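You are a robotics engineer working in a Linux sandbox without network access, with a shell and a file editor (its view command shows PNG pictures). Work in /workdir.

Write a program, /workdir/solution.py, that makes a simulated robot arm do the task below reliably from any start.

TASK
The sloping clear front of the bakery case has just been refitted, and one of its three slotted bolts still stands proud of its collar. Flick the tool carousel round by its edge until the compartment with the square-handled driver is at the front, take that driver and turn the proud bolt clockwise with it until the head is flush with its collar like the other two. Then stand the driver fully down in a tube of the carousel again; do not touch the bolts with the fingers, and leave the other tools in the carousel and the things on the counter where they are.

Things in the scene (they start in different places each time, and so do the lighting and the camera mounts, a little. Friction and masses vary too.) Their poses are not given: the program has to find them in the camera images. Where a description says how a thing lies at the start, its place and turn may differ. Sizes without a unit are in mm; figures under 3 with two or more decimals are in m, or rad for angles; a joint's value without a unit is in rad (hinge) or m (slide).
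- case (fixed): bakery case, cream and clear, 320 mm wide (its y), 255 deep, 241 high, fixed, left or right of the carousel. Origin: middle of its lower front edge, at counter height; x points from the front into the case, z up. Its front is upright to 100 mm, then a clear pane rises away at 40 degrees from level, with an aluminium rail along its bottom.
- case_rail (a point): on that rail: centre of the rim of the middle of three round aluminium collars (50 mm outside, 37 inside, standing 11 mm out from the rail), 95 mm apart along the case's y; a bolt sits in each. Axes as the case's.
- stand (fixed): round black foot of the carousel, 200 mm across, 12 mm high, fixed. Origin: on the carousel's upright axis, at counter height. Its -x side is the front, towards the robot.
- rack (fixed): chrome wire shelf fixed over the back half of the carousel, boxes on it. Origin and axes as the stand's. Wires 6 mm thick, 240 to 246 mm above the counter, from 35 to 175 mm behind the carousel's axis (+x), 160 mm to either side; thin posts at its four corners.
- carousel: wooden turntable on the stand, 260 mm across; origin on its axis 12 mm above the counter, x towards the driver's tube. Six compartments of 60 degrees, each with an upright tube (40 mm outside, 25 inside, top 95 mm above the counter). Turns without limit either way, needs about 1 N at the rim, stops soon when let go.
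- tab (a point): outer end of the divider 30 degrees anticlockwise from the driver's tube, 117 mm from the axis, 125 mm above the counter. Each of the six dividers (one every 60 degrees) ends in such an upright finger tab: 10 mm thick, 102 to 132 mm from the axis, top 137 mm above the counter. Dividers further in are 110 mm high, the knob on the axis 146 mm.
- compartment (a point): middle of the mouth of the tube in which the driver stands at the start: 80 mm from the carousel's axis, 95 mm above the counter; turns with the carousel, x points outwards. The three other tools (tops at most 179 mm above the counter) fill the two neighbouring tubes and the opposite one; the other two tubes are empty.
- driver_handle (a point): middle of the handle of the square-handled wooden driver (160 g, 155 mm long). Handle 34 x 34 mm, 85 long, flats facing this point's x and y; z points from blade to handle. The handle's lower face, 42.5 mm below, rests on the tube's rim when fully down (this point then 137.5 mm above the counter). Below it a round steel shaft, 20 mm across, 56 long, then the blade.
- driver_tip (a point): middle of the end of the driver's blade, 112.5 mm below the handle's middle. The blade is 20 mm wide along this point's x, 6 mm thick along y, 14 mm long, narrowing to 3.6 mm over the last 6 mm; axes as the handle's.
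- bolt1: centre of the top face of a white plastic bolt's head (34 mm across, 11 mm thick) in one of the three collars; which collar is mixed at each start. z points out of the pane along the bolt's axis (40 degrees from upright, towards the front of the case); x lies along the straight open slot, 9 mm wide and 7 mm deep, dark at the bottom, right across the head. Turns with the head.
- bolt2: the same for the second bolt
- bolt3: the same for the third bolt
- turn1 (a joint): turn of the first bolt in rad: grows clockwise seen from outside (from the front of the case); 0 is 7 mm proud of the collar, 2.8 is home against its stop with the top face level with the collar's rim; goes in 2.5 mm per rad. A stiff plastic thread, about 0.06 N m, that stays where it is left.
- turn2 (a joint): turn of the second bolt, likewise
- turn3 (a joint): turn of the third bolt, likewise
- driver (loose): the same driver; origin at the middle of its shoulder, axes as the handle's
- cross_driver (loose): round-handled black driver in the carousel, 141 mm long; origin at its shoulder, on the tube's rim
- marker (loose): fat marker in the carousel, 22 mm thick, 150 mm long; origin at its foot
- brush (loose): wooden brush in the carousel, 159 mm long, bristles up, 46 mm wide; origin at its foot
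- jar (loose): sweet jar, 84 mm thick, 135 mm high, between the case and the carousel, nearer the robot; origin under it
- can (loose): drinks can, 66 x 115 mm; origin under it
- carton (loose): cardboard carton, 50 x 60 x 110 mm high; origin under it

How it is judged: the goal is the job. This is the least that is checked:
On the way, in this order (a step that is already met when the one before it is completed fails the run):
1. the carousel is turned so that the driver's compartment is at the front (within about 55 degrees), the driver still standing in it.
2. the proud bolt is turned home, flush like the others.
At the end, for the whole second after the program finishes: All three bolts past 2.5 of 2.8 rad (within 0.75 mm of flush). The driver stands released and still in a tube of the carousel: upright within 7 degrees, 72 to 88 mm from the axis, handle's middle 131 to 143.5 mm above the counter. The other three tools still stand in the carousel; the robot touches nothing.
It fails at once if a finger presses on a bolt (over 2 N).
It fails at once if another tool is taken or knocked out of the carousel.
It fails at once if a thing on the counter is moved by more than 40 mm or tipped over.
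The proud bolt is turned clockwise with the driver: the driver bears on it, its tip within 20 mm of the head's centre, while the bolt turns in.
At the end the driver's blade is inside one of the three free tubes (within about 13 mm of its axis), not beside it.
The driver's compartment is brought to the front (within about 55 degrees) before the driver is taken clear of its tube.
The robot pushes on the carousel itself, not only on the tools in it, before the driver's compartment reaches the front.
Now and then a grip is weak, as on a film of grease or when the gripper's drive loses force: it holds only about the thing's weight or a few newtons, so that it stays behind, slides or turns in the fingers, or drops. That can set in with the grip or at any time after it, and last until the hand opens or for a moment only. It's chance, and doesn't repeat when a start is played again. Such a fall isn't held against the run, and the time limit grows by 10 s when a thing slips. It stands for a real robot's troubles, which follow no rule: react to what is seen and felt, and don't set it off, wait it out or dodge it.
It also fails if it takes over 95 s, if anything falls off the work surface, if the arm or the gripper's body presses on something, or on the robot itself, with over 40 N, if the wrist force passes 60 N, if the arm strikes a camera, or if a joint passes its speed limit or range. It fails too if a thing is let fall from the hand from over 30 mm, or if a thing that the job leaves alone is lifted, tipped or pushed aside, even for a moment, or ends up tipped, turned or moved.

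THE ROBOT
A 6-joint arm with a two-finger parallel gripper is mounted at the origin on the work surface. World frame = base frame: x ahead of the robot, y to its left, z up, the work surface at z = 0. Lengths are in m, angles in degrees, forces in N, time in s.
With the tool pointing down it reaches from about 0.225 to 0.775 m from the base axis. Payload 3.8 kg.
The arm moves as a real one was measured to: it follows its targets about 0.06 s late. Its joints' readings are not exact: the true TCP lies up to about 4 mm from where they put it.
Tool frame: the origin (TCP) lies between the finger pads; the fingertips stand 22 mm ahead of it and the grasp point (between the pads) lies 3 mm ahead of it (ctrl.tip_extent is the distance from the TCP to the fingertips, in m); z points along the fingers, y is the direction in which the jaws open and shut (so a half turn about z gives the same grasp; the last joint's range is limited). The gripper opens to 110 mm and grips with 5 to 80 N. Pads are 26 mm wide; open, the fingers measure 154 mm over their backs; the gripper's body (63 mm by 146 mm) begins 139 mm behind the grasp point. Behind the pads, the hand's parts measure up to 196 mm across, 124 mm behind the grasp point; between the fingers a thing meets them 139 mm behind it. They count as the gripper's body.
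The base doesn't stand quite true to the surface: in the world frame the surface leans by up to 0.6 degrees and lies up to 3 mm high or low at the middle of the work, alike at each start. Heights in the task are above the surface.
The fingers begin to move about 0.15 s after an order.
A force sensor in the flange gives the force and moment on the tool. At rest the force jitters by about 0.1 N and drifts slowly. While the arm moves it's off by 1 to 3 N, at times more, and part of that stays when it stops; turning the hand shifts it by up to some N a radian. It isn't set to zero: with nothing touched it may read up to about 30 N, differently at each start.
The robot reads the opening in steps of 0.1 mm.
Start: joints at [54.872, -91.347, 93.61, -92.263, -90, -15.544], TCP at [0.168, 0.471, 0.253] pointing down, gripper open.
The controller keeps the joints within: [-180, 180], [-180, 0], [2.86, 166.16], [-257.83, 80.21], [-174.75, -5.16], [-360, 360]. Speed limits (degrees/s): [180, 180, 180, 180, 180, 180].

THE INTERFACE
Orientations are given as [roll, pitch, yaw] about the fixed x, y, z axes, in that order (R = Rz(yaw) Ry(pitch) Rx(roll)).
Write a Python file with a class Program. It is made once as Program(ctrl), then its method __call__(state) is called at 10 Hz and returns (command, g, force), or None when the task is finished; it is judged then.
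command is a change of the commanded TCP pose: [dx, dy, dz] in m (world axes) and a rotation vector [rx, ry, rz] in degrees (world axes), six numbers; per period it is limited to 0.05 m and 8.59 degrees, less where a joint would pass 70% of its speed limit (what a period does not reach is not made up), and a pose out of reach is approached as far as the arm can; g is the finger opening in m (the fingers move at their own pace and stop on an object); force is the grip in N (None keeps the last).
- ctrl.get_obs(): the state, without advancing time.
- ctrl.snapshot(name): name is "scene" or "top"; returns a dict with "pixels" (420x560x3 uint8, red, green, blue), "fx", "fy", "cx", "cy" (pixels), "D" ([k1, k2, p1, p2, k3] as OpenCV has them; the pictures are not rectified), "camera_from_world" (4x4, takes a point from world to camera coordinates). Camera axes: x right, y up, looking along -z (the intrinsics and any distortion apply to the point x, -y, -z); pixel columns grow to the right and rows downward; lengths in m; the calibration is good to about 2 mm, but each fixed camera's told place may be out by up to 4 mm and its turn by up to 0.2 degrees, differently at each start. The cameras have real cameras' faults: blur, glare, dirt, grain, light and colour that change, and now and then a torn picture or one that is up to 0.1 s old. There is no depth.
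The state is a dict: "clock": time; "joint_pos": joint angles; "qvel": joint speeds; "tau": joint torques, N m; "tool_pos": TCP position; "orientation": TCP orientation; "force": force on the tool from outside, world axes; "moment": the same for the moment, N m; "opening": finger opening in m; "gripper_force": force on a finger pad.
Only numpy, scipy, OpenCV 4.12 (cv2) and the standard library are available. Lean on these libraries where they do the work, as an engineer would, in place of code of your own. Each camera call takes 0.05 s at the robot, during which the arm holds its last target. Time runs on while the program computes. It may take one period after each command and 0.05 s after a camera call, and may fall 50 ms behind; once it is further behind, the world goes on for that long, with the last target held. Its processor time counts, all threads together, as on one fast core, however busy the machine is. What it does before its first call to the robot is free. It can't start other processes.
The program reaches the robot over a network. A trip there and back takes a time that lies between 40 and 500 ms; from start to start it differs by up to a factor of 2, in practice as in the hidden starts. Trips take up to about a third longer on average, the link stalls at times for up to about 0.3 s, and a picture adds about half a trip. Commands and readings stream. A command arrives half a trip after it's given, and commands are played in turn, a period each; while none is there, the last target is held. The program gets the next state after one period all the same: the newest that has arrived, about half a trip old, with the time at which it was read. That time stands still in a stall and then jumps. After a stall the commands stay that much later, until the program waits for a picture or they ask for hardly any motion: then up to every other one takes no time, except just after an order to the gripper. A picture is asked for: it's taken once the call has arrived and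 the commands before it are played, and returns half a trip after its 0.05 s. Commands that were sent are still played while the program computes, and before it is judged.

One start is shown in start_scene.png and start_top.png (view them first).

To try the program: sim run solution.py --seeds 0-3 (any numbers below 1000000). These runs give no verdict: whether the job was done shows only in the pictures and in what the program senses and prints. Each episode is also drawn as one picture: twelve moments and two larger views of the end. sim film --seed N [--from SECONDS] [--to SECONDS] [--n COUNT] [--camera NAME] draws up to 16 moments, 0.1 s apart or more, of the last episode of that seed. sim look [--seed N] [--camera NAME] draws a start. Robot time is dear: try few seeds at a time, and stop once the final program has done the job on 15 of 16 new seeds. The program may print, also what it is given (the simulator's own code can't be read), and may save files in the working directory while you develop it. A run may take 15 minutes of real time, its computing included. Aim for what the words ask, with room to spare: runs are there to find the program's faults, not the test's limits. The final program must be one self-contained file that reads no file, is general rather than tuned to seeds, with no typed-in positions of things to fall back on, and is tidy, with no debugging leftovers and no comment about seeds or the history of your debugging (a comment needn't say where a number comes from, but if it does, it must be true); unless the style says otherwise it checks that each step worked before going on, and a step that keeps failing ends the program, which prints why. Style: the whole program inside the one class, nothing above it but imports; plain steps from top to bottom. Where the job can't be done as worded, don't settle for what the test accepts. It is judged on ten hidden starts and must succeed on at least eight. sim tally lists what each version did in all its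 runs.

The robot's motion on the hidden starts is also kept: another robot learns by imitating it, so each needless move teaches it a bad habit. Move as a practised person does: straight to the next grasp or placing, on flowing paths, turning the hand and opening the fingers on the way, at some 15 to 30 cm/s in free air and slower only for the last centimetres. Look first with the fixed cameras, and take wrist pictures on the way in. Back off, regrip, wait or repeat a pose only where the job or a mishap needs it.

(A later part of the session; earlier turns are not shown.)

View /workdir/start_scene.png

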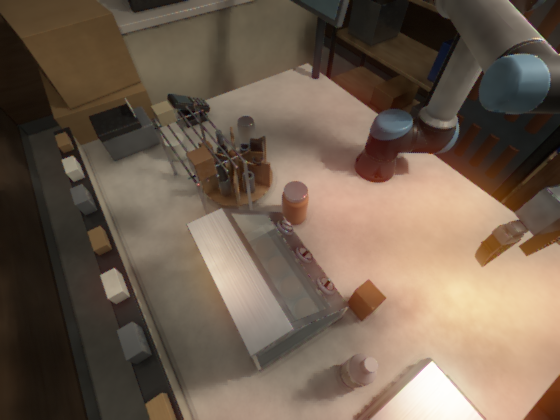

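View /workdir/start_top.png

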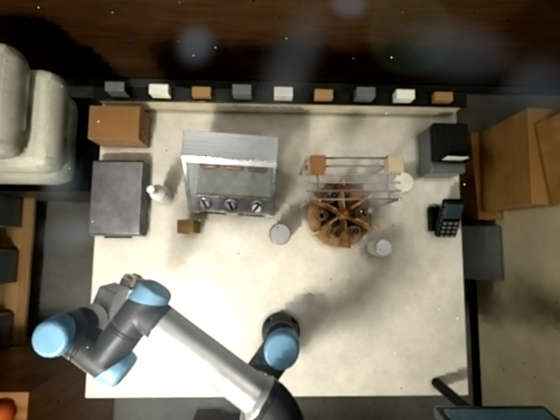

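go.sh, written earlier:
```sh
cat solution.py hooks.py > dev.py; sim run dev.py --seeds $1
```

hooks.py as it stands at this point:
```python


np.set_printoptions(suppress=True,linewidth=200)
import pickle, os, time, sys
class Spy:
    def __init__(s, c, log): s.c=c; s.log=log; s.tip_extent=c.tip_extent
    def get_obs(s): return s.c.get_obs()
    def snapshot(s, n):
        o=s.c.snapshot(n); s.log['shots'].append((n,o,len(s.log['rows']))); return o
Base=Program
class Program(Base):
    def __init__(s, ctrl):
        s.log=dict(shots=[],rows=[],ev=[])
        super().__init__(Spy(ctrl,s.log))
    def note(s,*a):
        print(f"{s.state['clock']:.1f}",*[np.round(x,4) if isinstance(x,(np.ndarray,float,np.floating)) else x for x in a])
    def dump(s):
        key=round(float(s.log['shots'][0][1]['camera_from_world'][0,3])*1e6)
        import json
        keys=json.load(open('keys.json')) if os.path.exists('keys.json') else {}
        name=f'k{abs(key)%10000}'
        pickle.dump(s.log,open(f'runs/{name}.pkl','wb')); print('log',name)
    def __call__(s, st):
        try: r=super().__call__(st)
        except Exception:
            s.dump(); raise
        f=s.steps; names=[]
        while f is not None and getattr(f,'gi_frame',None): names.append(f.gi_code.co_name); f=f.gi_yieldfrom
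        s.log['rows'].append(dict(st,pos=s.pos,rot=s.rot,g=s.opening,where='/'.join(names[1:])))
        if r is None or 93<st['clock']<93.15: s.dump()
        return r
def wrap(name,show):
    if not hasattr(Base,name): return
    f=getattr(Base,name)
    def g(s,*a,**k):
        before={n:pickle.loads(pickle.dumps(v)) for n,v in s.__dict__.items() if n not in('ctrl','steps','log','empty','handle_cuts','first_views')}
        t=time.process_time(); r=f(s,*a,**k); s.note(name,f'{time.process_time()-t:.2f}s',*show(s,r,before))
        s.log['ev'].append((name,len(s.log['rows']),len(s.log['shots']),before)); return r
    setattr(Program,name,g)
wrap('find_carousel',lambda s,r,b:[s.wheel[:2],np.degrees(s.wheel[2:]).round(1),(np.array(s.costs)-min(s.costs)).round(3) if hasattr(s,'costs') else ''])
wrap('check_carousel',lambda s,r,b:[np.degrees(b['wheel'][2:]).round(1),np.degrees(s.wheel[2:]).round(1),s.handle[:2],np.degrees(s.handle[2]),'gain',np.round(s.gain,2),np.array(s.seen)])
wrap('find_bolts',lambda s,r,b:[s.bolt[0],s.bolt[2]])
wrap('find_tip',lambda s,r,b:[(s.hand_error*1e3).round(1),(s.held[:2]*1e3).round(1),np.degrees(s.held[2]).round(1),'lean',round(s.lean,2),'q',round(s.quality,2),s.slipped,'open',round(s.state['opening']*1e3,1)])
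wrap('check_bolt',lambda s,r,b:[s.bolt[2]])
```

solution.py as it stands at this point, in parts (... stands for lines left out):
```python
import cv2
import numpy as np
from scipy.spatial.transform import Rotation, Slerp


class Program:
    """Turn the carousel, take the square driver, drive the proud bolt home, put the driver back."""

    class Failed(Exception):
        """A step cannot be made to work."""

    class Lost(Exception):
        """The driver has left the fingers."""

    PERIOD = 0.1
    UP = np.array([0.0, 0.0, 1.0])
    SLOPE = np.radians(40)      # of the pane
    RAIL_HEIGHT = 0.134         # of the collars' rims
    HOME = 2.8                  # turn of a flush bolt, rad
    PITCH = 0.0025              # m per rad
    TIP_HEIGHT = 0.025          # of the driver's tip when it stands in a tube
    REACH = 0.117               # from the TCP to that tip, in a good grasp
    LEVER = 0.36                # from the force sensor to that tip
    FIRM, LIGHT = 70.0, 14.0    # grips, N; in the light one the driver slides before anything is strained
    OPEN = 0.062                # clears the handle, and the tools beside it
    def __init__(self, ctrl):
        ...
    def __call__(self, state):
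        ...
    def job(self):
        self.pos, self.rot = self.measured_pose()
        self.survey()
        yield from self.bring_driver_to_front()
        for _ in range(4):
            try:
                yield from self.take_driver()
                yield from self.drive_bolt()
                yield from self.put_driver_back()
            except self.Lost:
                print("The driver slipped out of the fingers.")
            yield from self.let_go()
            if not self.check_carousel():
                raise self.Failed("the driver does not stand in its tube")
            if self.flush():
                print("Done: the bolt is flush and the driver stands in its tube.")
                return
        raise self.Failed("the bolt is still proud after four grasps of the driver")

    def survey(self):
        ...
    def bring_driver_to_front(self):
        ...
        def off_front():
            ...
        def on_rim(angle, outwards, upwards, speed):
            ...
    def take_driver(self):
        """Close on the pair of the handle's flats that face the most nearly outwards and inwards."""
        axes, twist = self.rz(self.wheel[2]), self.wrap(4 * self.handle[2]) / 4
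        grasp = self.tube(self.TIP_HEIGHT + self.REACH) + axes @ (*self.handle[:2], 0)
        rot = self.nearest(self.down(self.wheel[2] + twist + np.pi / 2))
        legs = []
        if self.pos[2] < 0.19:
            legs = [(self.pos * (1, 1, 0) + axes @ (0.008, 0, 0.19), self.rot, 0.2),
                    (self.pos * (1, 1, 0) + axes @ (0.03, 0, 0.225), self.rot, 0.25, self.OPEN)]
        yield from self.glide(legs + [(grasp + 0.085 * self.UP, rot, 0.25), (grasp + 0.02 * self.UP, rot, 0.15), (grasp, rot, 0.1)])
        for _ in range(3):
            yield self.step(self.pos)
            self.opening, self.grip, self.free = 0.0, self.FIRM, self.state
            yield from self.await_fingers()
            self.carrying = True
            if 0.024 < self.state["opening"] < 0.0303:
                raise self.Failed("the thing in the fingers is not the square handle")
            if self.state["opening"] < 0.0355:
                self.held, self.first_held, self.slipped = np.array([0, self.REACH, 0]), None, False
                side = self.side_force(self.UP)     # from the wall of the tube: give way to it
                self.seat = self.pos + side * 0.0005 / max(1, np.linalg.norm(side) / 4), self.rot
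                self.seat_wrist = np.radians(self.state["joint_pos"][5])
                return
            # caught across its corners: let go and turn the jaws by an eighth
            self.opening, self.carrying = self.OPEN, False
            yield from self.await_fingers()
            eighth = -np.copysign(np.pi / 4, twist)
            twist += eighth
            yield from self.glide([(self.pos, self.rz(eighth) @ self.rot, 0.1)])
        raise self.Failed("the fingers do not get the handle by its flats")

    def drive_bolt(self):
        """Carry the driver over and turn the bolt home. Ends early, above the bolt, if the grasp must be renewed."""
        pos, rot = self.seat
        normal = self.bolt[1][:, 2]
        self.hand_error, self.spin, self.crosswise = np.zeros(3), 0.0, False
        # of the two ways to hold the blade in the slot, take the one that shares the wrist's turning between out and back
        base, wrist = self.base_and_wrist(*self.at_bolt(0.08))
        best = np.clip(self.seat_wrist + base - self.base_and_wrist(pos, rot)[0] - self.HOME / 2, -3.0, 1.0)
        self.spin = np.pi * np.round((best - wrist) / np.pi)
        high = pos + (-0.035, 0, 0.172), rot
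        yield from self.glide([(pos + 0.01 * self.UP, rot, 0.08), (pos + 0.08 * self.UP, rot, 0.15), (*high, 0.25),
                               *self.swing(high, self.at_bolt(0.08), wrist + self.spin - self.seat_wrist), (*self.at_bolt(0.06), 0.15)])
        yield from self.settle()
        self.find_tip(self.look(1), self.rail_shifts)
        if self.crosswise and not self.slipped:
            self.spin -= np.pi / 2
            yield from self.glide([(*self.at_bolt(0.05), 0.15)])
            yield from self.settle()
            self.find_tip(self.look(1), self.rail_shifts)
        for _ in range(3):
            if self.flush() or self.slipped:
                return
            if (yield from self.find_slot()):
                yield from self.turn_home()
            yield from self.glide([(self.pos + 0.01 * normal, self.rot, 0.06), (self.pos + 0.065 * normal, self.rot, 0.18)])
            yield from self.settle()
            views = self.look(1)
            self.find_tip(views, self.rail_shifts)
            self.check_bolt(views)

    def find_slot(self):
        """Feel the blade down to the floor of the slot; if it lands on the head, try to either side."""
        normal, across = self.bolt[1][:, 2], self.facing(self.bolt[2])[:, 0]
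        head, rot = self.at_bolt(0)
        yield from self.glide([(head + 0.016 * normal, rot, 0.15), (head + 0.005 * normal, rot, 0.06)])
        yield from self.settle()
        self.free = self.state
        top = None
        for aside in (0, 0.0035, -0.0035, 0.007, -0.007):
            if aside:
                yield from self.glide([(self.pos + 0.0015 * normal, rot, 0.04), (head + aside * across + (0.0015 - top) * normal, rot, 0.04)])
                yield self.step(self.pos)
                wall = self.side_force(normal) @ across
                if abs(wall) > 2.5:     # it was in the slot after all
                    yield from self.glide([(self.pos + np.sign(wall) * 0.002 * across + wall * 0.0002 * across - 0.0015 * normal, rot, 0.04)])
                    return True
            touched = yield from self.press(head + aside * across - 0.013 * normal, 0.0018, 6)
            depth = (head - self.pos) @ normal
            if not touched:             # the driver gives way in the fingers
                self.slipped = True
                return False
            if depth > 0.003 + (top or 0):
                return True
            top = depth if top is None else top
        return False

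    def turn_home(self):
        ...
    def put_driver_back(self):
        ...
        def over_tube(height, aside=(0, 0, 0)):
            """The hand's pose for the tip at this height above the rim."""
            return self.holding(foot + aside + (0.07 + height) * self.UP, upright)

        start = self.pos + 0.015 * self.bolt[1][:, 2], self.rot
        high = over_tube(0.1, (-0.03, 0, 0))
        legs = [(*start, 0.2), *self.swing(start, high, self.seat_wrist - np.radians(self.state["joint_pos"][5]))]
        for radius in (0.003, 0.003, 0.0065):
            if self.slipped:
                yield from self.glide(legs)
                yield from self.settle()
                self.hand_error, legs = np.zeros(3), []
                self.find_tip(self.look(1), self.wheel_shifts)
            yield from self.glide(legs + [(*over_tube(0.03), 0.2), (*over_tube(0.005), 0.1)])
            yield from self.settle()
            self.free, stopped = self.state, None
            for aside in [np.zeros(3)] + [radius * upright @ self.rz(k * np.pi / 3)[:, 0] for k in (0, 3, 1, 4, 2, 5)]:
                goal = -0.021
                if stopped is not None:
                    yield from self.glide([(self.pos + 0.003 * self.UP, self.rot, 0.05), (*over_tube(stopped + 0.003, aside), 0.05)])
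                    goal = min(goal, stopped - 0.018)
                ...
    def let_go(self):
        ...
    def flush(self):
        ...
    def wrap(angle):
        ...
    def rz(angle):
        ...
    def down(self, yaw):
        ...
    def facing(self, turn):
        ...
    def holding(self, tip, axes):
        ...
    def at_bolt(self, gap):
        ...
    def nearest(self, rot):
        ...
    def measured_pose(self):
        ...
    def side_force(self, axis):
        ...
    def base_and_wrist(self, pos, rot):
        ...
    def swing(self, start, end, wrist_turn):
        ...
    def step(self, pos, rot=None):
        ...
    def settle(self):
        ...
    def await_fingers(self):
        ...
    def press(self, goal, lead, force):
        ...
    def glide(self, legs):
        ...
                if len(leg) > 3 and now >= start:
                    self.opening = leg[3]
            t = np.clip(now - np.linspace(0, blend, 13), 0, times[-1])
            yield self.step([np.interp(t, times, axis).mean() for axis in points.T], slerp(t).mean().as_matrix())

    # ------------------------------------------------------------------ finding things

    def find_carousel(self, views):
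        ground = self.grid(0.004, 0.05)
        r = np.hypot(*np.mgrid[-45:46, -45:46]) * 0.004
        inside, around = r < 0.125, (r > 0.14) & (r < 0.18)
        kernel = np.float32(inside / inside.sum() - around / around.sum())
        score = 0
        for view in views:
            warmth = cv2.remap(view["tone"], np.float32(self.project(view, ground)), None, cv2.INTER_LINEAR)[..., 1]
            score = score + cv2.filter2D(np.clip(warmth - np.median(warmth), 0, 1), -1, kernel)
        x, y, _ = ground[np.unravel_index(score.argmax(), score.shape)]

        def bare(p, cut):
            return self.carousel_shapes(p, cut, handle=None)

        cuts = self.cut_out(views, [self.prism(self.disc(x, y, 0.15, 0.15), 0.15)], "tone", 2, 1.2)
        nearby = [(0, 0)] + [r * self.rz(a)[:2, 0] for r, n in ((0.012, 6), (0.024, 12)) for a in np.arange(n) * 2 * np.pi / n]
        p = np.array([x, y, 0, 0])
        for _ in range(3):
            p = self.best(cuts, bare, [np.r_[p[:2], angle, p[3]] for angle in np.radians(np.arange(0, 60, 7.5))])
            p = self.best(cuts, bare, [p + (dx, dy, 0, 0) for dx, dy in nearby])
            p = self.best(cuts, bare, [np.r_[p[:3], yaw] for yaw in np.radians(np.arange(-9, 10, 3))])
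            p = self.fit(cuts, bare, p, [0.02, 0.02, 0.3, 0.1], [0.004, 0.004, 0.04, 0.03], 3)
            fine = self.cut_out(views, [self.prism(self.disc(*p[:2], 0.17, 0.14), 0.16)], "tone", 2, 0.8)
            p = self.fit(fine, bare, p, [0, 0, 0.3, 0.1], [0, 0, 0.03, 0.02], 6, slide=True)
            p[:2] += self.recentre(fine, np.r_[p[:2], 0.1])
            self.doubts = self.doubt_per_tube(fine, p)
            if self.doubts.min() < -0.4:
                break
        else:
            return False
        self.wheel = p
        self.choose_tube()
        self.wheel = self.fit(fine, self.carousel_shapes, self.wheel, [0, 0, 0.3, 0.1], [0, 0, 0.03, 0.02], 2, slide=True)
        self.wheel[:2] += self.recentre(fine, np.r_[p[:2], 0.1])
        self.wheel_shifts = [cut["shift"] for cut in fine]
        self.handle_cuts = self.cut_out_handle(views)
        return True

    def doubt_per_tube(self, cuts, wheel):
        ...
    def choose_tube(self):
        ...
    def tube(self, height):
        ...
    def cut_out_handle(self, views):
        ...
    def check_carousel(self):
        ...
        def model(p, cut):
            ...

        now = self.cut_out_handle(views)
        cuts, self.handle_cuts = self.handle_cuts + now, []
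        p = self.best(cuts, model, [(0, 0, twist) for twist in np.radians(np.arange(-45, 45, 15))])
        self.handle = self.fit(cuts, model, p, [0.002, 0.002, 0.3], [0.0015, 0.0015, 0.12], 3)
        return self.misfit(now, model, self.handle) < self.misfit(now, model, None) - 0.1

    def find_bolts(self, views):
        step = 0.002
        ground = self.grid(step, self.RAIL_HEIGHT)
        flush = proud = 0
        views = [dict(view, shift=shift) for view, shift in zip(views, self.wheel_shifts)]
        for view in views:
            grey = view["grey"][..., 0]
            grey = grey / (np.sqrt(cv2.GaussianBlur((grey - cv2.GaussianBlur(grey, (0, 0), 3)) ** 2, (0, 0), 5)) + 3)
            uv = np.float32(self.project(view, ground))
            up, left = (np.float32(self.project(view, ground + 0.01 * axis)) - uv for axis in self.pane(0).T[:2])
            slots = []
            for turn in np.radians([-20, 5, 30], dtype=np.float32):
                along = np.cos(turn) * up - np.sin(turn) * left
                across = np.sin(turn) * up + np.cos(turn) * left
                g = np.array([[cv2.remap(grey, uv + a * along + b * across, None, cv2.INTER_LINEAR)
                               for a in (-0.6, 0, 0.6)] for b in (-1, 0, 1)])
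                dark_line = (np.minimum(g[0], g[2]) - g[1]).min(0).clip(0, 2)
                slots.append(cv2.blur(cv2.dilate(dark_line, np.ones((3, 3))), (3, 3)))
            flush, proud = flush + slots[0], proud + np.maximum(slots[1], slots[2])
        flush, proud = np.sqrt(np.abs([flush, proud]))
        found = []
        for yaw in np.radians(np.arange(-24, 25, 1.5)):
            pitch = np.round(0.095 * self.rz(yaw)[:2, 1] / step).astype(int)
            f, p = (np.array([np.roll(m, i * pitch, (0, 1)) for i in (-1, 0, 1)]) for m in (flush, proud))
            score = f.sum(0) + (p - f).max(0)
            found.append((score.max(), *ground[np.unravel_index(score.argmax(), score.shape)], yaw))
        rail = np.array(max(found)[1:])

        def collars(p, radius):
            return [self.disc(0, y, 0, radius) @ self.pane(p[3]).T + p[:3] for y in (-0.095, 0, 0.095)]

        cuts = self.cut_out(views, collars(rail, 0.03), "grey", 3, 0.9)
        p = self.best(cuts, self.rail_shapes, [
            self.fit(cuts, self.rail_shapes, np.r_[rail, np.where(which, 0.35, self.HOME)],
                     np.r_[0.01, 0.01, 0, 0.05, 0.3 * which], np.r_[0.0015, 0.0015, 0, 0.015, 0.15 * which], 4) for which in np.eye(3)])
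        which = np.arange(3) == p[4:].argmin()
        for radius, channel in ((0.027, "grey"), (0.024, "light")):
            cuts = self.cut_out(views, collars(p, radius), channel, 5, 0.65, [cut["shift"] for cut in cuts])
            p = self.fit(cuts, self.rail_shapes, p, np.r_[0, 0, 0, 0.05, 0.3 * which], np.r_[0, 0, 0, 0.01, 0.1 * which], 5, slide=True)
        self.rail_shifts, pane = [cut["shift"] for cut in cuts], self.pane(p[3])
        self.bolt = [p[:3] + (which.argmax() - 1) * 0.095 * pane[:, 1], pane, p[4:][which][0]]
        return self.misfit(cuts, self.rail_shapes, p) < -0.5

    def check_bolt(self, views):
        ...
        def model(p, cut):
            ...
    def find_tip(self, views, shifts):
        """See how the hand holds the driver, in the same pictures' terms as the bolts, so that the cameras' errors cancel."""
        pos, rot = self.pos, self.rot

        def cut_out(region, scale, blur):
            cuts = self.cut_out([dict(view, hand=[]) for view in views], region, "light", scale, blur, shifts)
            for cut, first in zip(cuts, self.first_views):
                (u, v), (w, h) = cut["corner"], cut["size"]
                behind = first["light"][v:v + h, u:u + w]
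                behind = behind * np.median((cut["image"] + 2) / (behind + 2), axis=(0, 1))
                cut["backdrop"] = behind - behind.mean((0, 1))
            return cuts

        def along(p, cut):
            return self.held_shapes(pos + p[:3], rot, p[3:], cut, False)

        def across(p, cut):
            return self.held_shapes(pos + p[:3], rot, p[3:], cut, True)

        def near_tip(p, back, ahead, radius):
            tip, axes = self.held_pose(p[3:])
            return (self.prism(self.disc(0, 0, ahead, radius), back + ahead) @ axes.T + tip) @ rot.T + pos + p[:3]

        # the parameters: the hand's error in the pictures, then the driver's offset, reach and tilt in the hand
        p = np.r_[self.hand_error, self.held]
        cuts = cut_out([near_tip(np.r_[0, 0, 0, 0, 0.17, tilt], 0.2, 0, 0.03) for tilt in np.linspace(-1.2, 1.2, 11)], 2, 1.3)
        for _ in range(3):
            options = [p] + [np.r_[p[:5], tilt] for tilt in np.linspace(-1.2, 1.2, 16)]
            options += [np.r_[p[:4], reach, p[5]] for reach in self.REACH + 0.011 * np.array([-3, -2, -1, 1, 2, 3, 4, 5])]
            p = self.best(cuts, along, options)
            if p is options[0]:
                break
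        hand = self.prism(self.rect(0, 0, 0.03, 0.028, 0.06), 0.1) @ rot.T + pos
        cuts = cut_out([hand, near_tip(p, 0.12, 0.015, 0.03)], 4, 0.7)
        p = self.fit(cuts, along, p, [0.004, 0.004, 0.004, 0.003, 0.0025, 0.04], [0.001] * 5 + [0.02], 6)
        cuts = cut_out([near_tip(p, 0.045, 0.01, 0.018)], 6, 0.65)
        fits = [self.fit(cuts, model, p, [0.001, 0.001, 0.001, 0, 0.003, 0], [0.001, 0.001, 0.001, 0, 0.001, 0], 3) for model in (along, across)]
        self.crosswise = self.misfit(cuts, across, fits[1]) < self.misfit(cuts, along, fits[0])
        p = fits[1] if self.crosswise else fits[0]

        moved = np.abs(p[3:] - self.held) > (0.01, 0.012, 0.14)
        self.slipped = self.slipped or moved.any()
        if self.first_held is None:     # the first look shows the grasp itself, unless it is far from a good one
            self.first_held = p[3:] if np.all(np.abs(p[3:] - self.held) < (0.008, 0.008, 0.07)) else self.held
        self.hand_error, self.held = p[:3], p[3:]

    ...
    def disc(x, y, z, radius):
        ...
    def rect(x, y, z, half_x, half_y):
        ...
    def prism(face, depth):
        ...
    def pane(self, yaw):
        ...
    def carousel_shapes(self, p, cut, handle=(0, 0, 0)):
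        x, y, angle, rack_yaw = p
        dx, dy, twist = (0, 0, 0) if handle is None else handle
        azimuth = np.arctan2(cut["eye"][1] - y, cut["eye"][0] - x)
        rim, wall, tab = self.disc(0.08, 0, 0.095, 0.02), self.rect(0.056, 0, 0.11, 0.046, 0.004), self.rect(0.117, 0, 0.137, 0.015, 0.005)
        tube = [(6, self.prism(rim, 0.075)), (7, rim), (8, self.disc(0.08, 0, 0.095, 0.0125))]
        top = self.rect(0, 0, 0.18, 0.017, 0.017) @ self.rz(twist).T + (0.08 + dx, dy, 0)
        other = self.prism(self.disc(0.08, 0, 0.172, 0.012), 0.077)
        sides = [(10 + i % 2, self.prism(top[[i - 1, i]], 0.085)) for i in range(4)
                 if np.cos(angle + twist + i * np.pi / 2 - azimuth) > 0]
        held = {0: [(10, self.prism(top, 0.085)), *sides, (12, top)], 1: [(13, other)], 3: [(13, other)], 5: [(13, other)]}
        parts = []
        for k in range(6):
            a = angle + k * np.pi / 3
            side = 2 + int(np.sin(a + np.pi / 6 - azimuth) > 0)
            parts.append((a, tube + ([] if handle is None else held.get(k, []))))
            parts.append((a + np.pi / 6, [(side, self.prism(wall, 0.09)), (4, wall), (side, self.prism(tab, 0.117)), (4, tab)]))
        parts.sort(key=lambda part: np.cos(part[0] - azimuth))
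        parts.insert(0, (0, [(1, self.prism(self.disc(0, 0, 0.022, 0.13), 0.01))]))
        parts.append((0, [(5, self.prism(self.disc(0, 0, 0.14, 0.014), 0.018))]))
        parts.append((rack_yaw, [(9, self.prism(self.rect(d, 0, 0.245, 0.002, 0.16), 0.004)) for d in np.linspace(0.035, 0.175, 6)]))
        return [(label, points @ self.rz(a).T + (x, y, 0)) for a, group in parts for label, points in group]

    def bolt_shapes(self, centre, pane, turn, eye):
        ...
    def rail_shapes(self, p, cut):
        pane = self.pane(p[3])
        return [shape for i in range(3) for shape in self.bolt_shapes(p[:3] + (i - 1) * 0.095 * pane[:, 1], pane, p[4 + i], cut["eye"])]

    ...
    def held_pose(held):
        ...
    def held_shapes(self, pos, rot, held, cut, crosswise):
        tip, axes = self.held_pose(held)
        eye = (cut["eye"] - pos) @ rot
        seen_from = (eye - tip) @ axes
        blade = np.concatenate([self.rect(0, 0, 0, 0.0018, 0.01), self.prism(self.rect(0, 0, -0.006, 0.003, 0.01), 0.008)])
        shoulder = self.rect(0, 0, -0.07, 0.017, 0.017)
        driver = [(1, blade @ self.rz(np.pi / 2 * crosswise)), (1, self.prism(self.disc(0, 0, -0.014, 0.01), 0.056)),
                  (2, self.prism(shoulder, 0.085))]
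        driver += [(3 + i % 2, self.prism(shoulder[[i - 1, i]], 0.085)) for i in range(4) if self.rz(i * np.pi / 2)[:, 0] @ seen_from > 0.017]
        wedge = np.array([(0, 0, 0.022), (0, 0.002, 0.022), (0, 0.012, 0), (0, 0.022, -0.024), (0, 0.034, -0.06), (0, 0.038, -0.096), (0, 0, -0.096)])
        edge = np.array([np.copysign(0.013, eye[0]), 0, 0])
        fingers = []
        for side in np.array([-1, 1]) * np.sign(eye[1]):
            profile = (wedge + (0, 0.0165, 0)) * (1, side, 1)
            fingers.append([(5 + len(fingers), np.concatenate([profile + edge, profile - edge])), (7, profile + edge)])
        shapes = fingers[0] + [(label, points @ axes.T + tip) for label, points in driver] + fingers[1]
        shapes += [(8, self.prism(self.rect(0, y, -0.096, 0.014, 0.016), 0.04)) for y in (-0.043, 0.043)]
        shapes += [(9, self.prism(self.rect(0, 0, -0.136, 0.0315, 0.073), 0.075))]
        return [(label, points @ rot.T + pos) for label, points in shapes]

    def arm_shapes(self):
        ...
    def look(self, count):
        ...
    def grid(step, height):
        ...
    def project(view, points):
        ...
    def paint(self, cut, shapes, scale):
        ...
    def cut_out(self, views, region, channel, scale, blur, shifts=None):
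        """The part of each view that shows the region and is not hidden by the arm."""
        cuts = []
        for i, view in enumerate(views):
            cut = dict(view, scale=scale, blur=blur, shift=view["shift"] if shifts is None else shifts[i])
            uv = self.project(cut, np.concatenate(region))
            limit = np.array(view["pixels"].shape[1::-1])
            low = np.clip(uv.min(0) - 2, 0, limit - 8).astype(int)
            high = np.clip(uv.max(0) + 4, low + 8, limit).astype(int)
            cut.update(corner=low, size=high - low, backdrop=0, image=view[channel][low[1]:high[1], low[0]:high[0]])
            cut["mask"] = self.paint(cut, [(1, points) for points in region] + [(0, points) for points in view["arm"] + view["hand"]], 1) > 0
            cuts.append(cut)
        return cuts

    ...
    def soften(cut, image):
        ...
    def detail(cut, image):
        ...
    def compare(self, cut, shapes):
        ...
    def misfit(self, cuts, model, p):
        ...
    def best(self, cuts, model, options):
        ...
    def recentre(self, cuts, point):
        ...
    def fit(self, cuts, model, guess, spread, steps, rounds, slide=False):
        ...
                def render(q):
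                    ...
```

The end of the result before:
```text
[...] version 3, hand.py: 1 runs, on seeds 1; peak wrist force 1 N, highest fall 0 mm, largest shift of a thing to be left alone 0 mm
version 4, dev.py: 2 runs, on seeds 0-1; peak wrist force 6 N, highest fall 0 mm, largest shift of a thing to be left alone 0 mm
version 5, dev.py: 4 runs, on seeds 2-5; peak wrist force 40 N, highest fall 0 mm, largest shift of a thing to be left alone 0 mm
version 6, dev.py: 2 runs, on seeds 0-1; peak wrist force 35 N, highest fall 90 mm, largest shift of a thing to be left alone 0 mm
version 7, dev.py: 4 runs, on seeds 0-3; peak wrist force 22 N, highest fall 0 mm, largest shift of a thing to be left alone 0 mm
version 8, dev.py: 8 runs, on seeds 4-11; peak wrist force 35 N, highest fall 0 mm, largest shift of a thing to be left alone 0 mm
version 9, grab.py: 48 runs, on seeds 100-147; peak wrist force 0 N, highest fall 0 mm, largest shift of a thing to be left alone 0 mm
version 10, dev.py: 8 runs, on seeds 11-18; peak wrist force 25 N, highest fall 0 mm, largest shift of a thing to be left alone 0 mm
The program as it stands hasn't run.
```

```bash
cd /workdir && python - <<'E'
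s=open('solution.py').read()
def r(a,b):
    global s
    assert s.count(a)==1,a
    s=s.replace(a,b)
r('''    """Turn the carousel, take the square driver, drive the proud bolt home, put the driver back."""
''','''    """Turn the carousel, take the square driver, drive the proud bolt home, put the driver back.

    The steps are generators that yield one command a period. What they know of the scene:
      wheel   the carousel's x and y, the direction of the driver's tube, the rack's yaw
      handle  the handle's offset from its tube's axis and its twist, in the carousel's axes
      bolt    the centre of the proud bolt's collar, the pane's axes, the bolt's turn
      held    the driver's offset across the pads, its reach and its tilt in the hand
    """
''')
r('0.024 < self.state["opening"] < 0.0303','0.024 < self.state["opening"] < 0.0296')
r('self.doubts.min() < -0.4:','self.doubts.min() < -0.37:')
r('''    def find_carousel(self, views):
''','''    def find_carousel(self, views):
        """Look for a wooden disc, fit the carousel to it and see which tube holds the driver. Tells whether it fits."""
''')
r('''    def find_bolts(self, views):
''','''    def find_bolts(self, views):
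        """Look for three dark slots in a row, fit the rail to them and pick the proud bolt. Tells whether it fits."""
''')
open('solution.py','w').write(s)
h=open('hooks.py').read()
h=h.replace(",'gain',np.round(s.gain,2),np.array(s.seen)",",r").replace("'lean',round(s.lean,2),'q',round(s.quality,2),","'cross',s.crosswise,")
open('hooks.py','w').write(h)
E
awk 'length>130{print FILENAME": "FNR": "length}' solution.py; tail -8 solution.py; sh go.sh 200-203
```

```text
solution.py: 126: 132
solution.py: 159: 136
solution.py: 188: 142
solution.py: 192: 142
solution.py: 258: 133
solution.py: 519: 136
solution.py: 523: 136
solution.py: 575: 145
solution.py: 609: 139
solution.py: 625: 133
solution.py: 639: 136
solution.py: 656: 142
solution.py: 657: 150
solution.py: 735: 141
                weight = np.repeat(1 / (6 * (np.median(error) + error / 4) + 1e-6), rest.shape[1])
                normal += slope.T @ (slope * weight[:, None])
                pull += slope.T @ (weight * rest.ravel())
            change = np.linalg.solve(normal, pull)
            p = p + 1.3 * change
            for k, cut in enumerate(cuts):
                cut["shift"] = p[n + 2 * k:n + 2 * k + 2]
        return p[:n]
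seed 200: ran (29.47 s, 2.11 s of it while the program computed)
  peaks (forces smoothed over 0.04 s; joint_speed as a share of its limit): {'wrist_N': 18.42, 'joint_speed': 0.55}
  printed:
    0.0 find_carousel 1.32s [0.5553 0.214 ] [315.3  -3.6] 
    0.0 find_bolts 0.61s [ 0.5729 -0.3318  0.134 ] 0.7288
    6.3 check_carousel 0.51s [179.4  -3.6] [180.5  -3.6] [ 0.0007 -0.0005] -39.7844 True
    12.9 find_tip 0.68s [-0.5 -1.8  1.2] [ -0.1 114.5] 1.4 cross False False open 31.9
    19.7 find_tip 0.55s [-2.8 -2.1  1.3] [  4.9 115.1] -0.8 cross False False open 31.9
    19.7 check_bolt 0.04s 2.7955
    27.8 check_carousel 0.31s [180.5  -3.6] [180.3  -3.6] [0.0026 0.0019] -41.3154 True
    Done: the bolt is flush and the driver stands in its tube.
    log k4358
seed 201: ran (29.71 s, 1.91 s of it while the program computed)
  peaks (forces smoothed over 0.04 s; joint_speed as a share of its limit): {'wrist_N': 21.55, 'joint_speed': 0.6}
  printed:
    0.0 find_carousel 1.21s [0.5269 0.3037] [314.    0.9] 
    0.0 find_bolts 0.64s [ 0.5348 -0.1412  0.134 ] 0.1849
    5.9 check_carousel 0.58s [183.9   0.9] [183.6   0.9] [-0.0012  0.0004] 26.4966 True
    12.6 find_tip 0.71s [ 0.5  3.4 -3.3] [ -0.4 113.6] -1.4 cross False False open 31.9
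    20.6 find_tip 0.62s [-0.7  1.8 -4.1] [ -0.4 114.4] -1.3 cross False False open 31.9
    20.6 check_bolt 0.05s 2.7954
    28.0 check_carousel 0.31s [183.6   0.9] [183.7   0.9] [-0.0021 -0.0012] 22.7022 True
    Done: the bolt is flush and the driver stands in its tube.
    log k1722
seed 202: ran (30.51 s, 2.23 s of it while the program computed)
  peaks (forces smoothed over 0.04 s; joint_speed as a share of its limit): {'wrist_N': 19.48, 'joint_speed': 0.54}
  printed:
    0.0 find_carousel 1.51s [0.5497 0.2809] [322.4   2.4] 
    0.0 find_bolts 0.79s [ 0.5721 -0.1631  0.134 ] 0.4036
    6.5 check_carousel 0.46s [185.4   2.4] [185.9   2.4] [-0.0003  0.0002] -42.8481 True
    12.8 find_tip 0.51s [ 1.2 -0.6 -0.7] [ -0.2 114.8] -0.0 cross False False open 33.1
    20.7 find_tip 0.49s [-0.8 -2.3  0.3] [ -1.6 116.4] 0.9 cross False False open 32.9
    20.7 check_bolt 0.03s 2.7918
    28.7 check_carousel 0.36s [185.9   2.4] [185.8   2.4] [0.0008 0.0008] -43.4663 True
    Done: the bolt is flush and the driver stands in its tube.
    log k9461
seed 203: ran (35.68 s, 2.08 s of it while the program computed)
  peaks (forces smoothed over 0.04 s; joint_speed as a share of its limit): {'wrist_N': 21.27, 'joint_speed': 0.6}
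  printed:
    0.0 find_carousel 1.07s [0.5689 0.1846] [-4.4 -3.3] 
    0.0 find_bolts 0.64s [ 0.5699 -0.2432  0.134 ] 0.7027
    9.6 check_carousel 0.45s [-183.3   -3.3] [-183.6   -3.3] [-0.0016  0.0003] 32.0249 True
    15.9 find_tip 0.64s [2.7 2.2 1.8] [  3.  116.8] 2.3 cross False False open 32.8
    25.6 find_tip 0.82s [ 0.7 -0.4  1.5] [  2.7 114.9] -0.6 cross False False open 32.6
    25.6 check_bolt 0.04s 2.7641
    33.9 check_carousel 0.35s [-183.6   -3.3] [-183.6   -3.3] [-0.0007  0.0005] -50.7678 True
    Done: the bolt is flush and the driver stands in its tube.
    log k8695
seed 200 drawn, picture: /workdir/pics/film_94_200.png
seed 201 drawn, picture: /workdir/pics/film_94_201.png
seed 202 drawn, picture: /workdir/pics/film_94_202.png
seed 203 drawn, picture: /workdir/pics/film_94_203.png
4 run
```

View /workdir/pics/film_94_203.png

```bash
cd /workdir && cat > inject.py <<'E'

# fault injection: a miss of the slot, a miss of the tube, a driver that stays behind at the first lift
_Dev=Program
class Program(_Dev):
    fault_lift=True
    def find_slot(s):
        across=s.facing(s.bolt[2])[:,0]
        s.hand_error=s.hand_error+SIGN*0.005*across
        r=yield from super().find_slot()
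        s.note('find_slot',r)
        return r
    def put_driver_back(s):
        s.seat=(s.seat[0]+(0.004*SIGN,0.005,0),s.seat[1])
        yield from super().put_driver_back()
    def __call__(s,st):
        r=super().__call__(st)
        if r is not None and s.fault_lift and s.log['rows'][-1]['where'].startswith('drive_bolt'):
            if s.pos[2]<0.225: return r[0],0.04,r[2]
            s.fault_lift=False
        return r
E
(cat solution.py hooks.py; echo SIGN=1; cat inject.py) > inj.py; sim run inj.py --seeds 200-201
```

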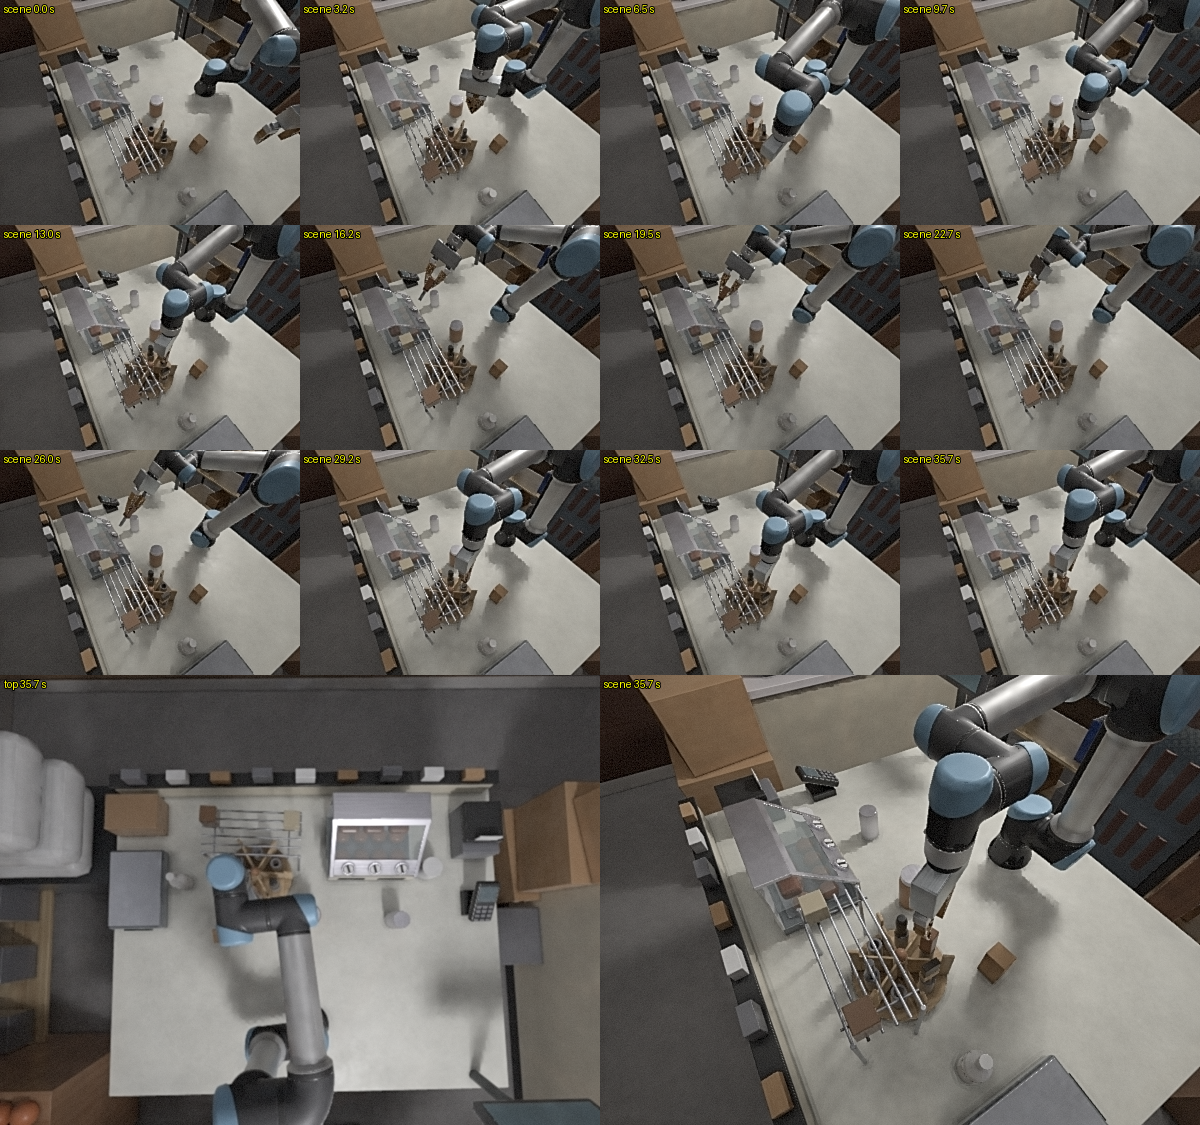

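```text
seed 200: ran (38.12 s, 2.32 s of it while the program computed)
  peaks (forces smoothed over 0.04 s; joint_speed as a share of its limit): {'wrist_N': 18.98, 'joint_speed': 0.55}
  printed:
    0.0 find_carousel 1.29s [0.5553 0.214 ] [315.3  -3.6] 
    0.0 find_bolts 0.77s [ 0.5729 -0.3318  0.134 ] 0.7288
    6.6 check_carousel 0.56s [179.4  -3.6] [180.5  -3.6] [ 0.0007 -0.0006] -39.8482 True
    The driver slipped out of the fingers.
    10.9 check_carousel 0.38s [180.5  -3.6] [180.4  -3.6] [ 0.0005 -0.0005] -43.5784 True
    16.6 find_tip 0.50s [-1.5 -3.2  0.3] [  1.5 115.9] 1.5 cross False False open 31.4
    22.8 find_slot True
    26.6 find_tip 0.39s [-2.9 -1.5  2. ] [  4.3 116.2] -0.7 cross False False open 31.4
    26.6 check_bolt 0.04s 2.7979
    36.4 check_carousel 0.34s [180.4  -3.6] [179.9  -3.6] [0.0007 0.0003] -41.7771 True
    Done: the bolt is flush and the driver stands in its tube.
    log k4358
seed 201: ran (50.48 s, 3.11 s of it while the program computed)
  peaks (forces smoothed over 0.04 s; joint_speed as a share of its limit): {'wrist_N': 25.48, 'joint_speed': 0.6}
  printed:
    0.0 find_carousel 1.36s [0.5269 0.3037] [314.    0.9] 
    0.0 find_bolts 0.70s [ 0.5348 -0.1412  0.134 ] 0.1849
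    6.2 check_carousel 0.54s [183.9   0.9] [183.6   0.9] [-0.0012  0.0003] 26.3857 True
    The driver slipped out of the fingers.
    10.6 check_carousel 0.28s [183.6   0.9] [183.7   0.9] [-0.0009  0.0001] 24.3626 True
    16.5 find_tip 0.50s [-0.3  4.1 -2. ] [  1.  115.2] -1.8 cross False False open 32.2
    20.7 find_slot True
    25.5 find_tip 0.79s [-1.2  2.6 -3.5] [ -0.6 115. ] -1.6 cross False False open 32.0
    25.5 check_bolt 0.02s 2.7815
    36.3 find_tip 0.90s [-0.2  2.1  4.9] [ -1.7 116.3] -0.1 cross False True open 32.0
    48.7 check_carousel 0.37s [183.7   0.9] [177.9   0.9] [0.0001 0.0014] 29.5219 True
    Done: the bolt is flush and the driver stands in its tube.
    log k1722
seed 200 drawn, picture: /workdir/pics/film_96_200.png
seed 201 drawn, picture: /workdir/pics/film_96_201.png
2 run
```

```bash
cd /workdir && python - <<'E'
s=open('solution.py').read()
def r(a,b):
    global s
    assert s.count(a)==1,a
    s=s.replace(a,b)
r('''        yield from self.glide(legs + [(grasp + 0.085 * self.UP, rot, 0.25), (grasp + 0.02 * self.UP, rot, 0.15), (grasp, rot, 0.1)])
''','''        legs += [(grasp + 0.085 * self.UP, rot, 0.25), (grasp + 0.02 * self.UP, rot, 0.15), (grasp, rot, 0.1)]
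        yield from self.glide(legs)
''')
r('''wrist + self.spin - self.seat_wrist), (*self.at_bolt(0.06), 0.15)])''','''wrist + self.spin - self.seat_wrist),
                               (*self.at_bolt(0.06), 0.15)])''')
r('''(self.pos + 0.0015 * normal, rot, 0.04), (head + aside''','''(self.pos + 0.0015 * normal, rot, 0.04),
                                       (head + aside''')
r('''                    yield from self.glide([(self.pos + np.sign(wall) * 0.002 * across + wall * 0.0002 * across - 0.0015 * normal, rot, 0.04)])
''','''                    back = np.sign(wall) * 0.002 + wall * 0.0002
                    yield from self.glide([(self.pos + back * across - 0.0015 * normal, rot, 0.04)])
''')
r('''(self.pos + 0.003 * self.UP, self.rot, 0.05), (*over_tube''','''(self.pos + 0.003 * self.UP, self.rot, 0.05),
                                           (*over_tube''')
r('''np.r_[0.0015, 0.0015, 0, 0.015, 0.15 * which], 4) for which in np.eye(3)])''','''np.r_[0.0015, 0.0015, 0, 0.015, 0.15 * which], 4)
            for which in np.eye(3)])''')
r('''0.05, 0.3 * which], np.r_[0, 0, 0, 0.01, 0.1 * which], 5, slide=True)''','''0.05, 0.3 * which], np.r_[0, 0, 0, 0.01, 0.1 * which],
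                         5, slide=True)''')
r('''[0.001, 0.001, 0.001, 0, 0.001, 0], 3) for model''','''[0.001, 0.001, 0.001, 0, 0.001, 0], 3)
                for model''')
r('''        rim, wall, tab = self.disc(0.08, 0, 0.095, 0.02), self.rect(0.056''','''        rim = self.disc(0.08, 0, 0.095, 0.02)
        wall, tab = self.rect(0.056''')
r('''        parts.append((rack_yaw, [(9, self.prism(self.rect(d, 0, 0.245, 0.002, 0.16), 0.004)) for d in np.linspace(0.035, 0.175, 6)]))
''','''        wires = [(9, self.prism(self.rect(d, 0, 0.245, 0.002, 0.16), 0.004)) for d in np.linspace(0.035, 0.175, 6)]
        parts.append((rack_yaw, wires))
''')
r('''        return [shape for i in range(3) for shape''','''        return [shape for i in range(3)
                for shape''')
r('''0.085)) for i in range(4) if self.rz(i''','''0.085)) for i in range(4)
                   if self.rz(i''')
r('''(0, 0.022, -0.024), (0, 0.034''','''(0, 0.022, -0.024),
                          (0, 0.034''')
r('''            cut["mask"] = self.paint(cut, [(1, points) for points in region] + [(0, points) for points in view["arm"] + view["hand"]], 1) > 0
''','''            hidden = [(0, points) for points in view["arm"] + view["hand"]]
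            cut["mask"] = self.paint(cut, [(1, points) for points in region] + hidden, 1) > 0
''')
open('solution.py','w').write(s)
E
python -m pyflakes solution.py 2>&1 | head; sim run solution.py --seeds 300-307
```

```text
seed 300: ran (33.62 s, 2.08 s of it while the program computed)
  peaks (forces smoothed over 0.04 s; joint_speed as a share of its limit): {'wrist_N': 17.0, 'joint_speed': 0.6}
  printed:
    Done: the bolt is flush and the driver stands in its tube.
seed 301: ran (29.97 s, 1.98 s of it while the program computed)
  peaks (forces smoothed over 0.04 s; joint_speed as a share of its limit): {'wrist_N': 20.52, 'joint_speed': 0.6}
  printed:
    Done: the bolt is flush and the driver stands in its tube.
seed 302: ran (35.54 s, 2.21 s of it while the program computed)
  peaks (forces smoothed over 0.04 s; joint_speed as a share of its limit): {'wrist_N': 18.79, 'joint_speed': 0.6}
  printed:
    Done: the bolt is flush and the driver stands in its tube.
seed 303: ran (56.06 s, 4.27 s of it while the program computed)
  peaks (forces smoothed over 0.04 s; joint_speed as a share of its limit): {'wrist_N': 15.1, 'joint_speed': 0.55}
  printed:
    Done: the bolt is flush and the driver stands in its tube.
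seed 304: ran (30.9 s, 1.82 s of it while the program computed)
  peaks (forces smoothed over 0.04 s; joint_speed as a share of its limit): {'wrist_N': 24.58, 'joint_speed': 0.55}
  printed:
    Done: the bolt is flush and the driver stands in its tube.
seed 305: ran (92.82 s, 4.93 s of it while the program computed)
  peaks (forces smoothed over 0.04 s; joint_speed as a share of its limit): {'wrist_N': 58.9, 'joint_speed': 0.6}
  printed:
    Stopped: the arm does not arrive where it is sent
seed 306: ran (44.64 s, 2.89 s of it while the program computed)
  peaks (forces smoothed over 0.04 s; joint_speed as a share of its limit): {'wrist_N': 15.78, 'joint_speed': 0.57}
  printed:
    Done: the bolt is flush and the driver stands in its tube.
seed 307: ran (34.6 s, 2.42 s of it while the program computed)
  peaks (forces smoothed over 0.04 s; joint_speed as a share of its limit): {'wrist_N': 19.78, 'joint_speed': 0.6}
  printed:
    Done: the bolt is flush and the driver stands in its tube.
seed 300 drawn, picture: /workdir/pics/film_104_300.png
seed 301 drawn, picture: /workdir/pics/film_104_301.png
seed 302 drawn, picture: /workdir/pics/film_104_302.png
seed 303 drawn, picture: /workdir/pics/film_104_303.png
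seed 304 drawn, picture: /workdir/pics/film_104_304.png
seed 305 drawn, picture: /workdir/pics/film_104_305.png
seed 306 drawn, picture: /workdir/pics/film_104_306.png
seed 307 drawn, picture: /workdir/pics/film_104_307.png
8 run
```

View /workdir/pics/film_104_305.png

View /workdir/pics/film_104_303.png

```bash
cd /workdir && sim film --seed 305 --from 8 --to 38 --n 16; sim tally | tail -3
```

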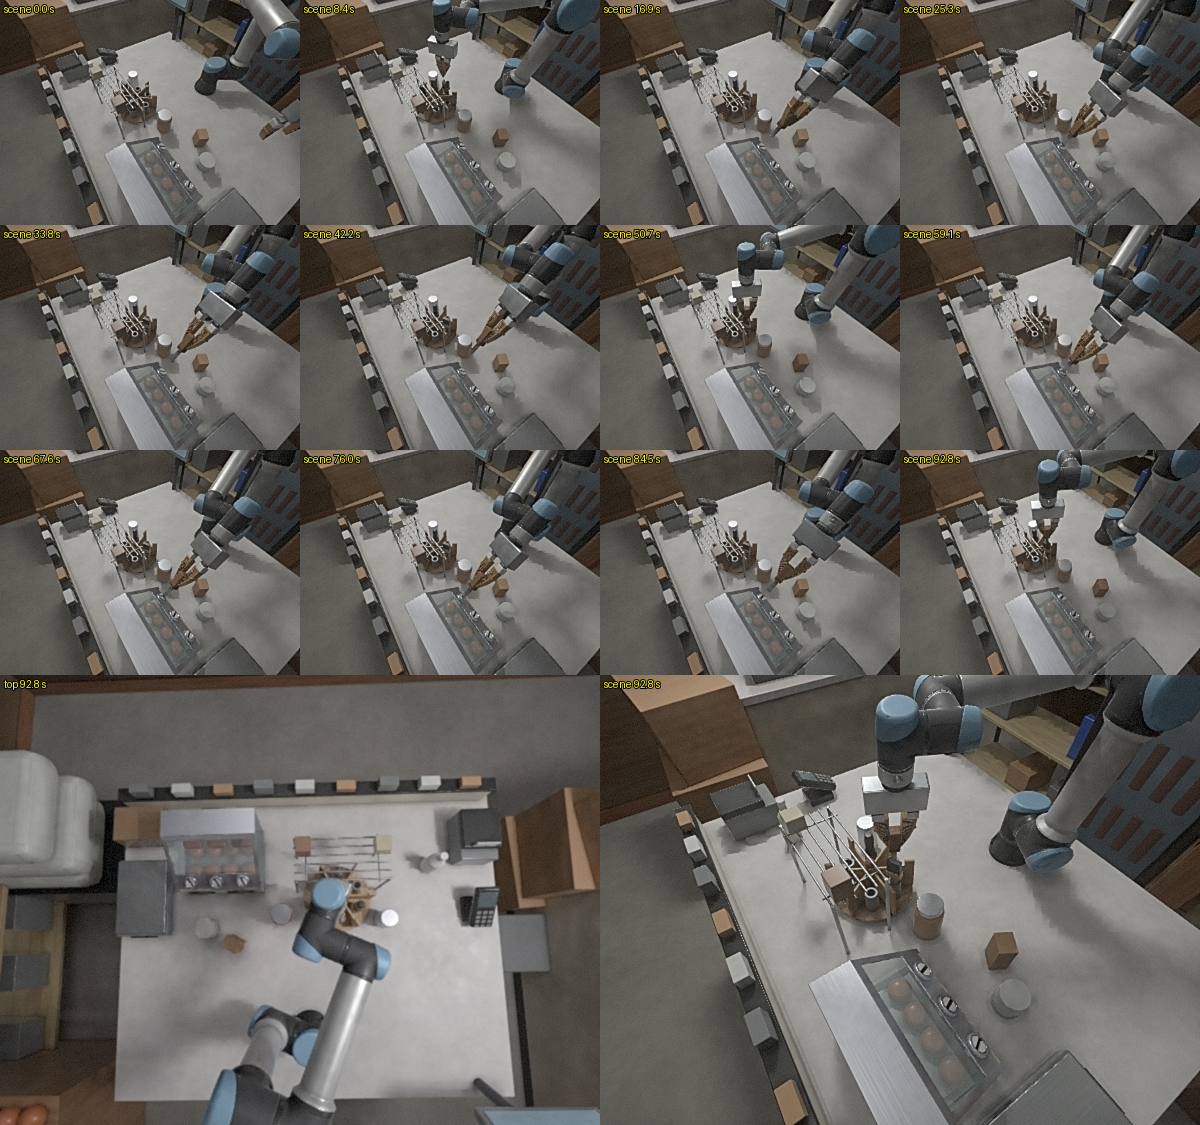

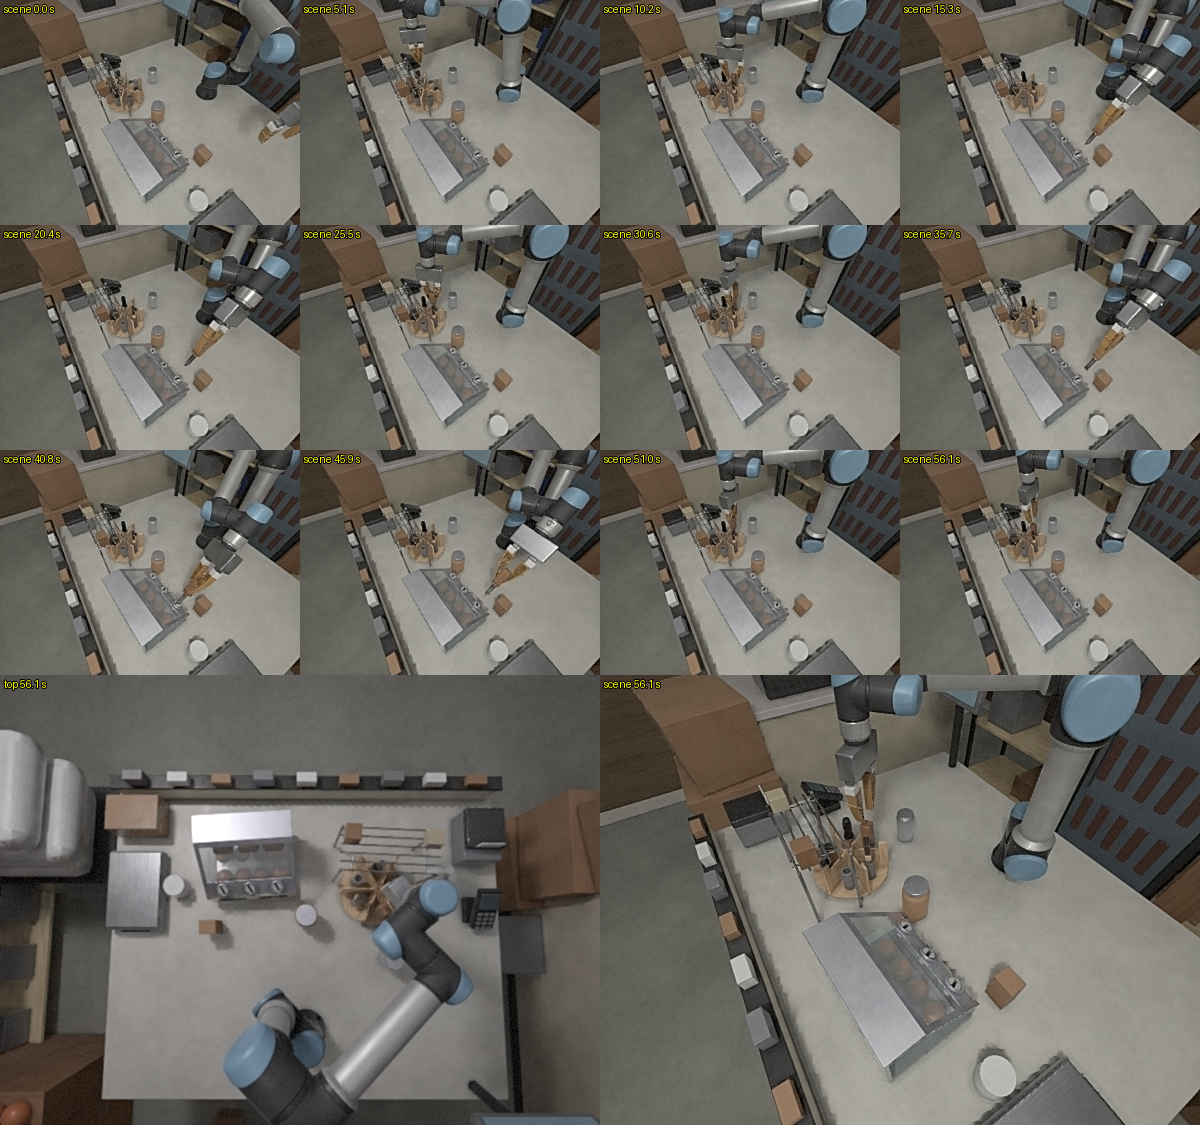

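```text
picture: /workdir/pics/part_0_305.png
version 11, dev.py: 4 runs, on seeds 200-203; peak wrist force 22 N, highest fall 0 mm, largest shift of a thing to be left alone 0 mm
version 12, inj.py: 2 runs, on seeds 200-201; peak wrist force 26 N, highest fall 0 mm, largest shift of a thing to be left alone 0 mm
version 13, solution.py as it stands: 8 runs, on seeds 300-307; peak wrist force 59 N, highest fall 0 mm, largest shift of a thing to be left alone 0 mm
```

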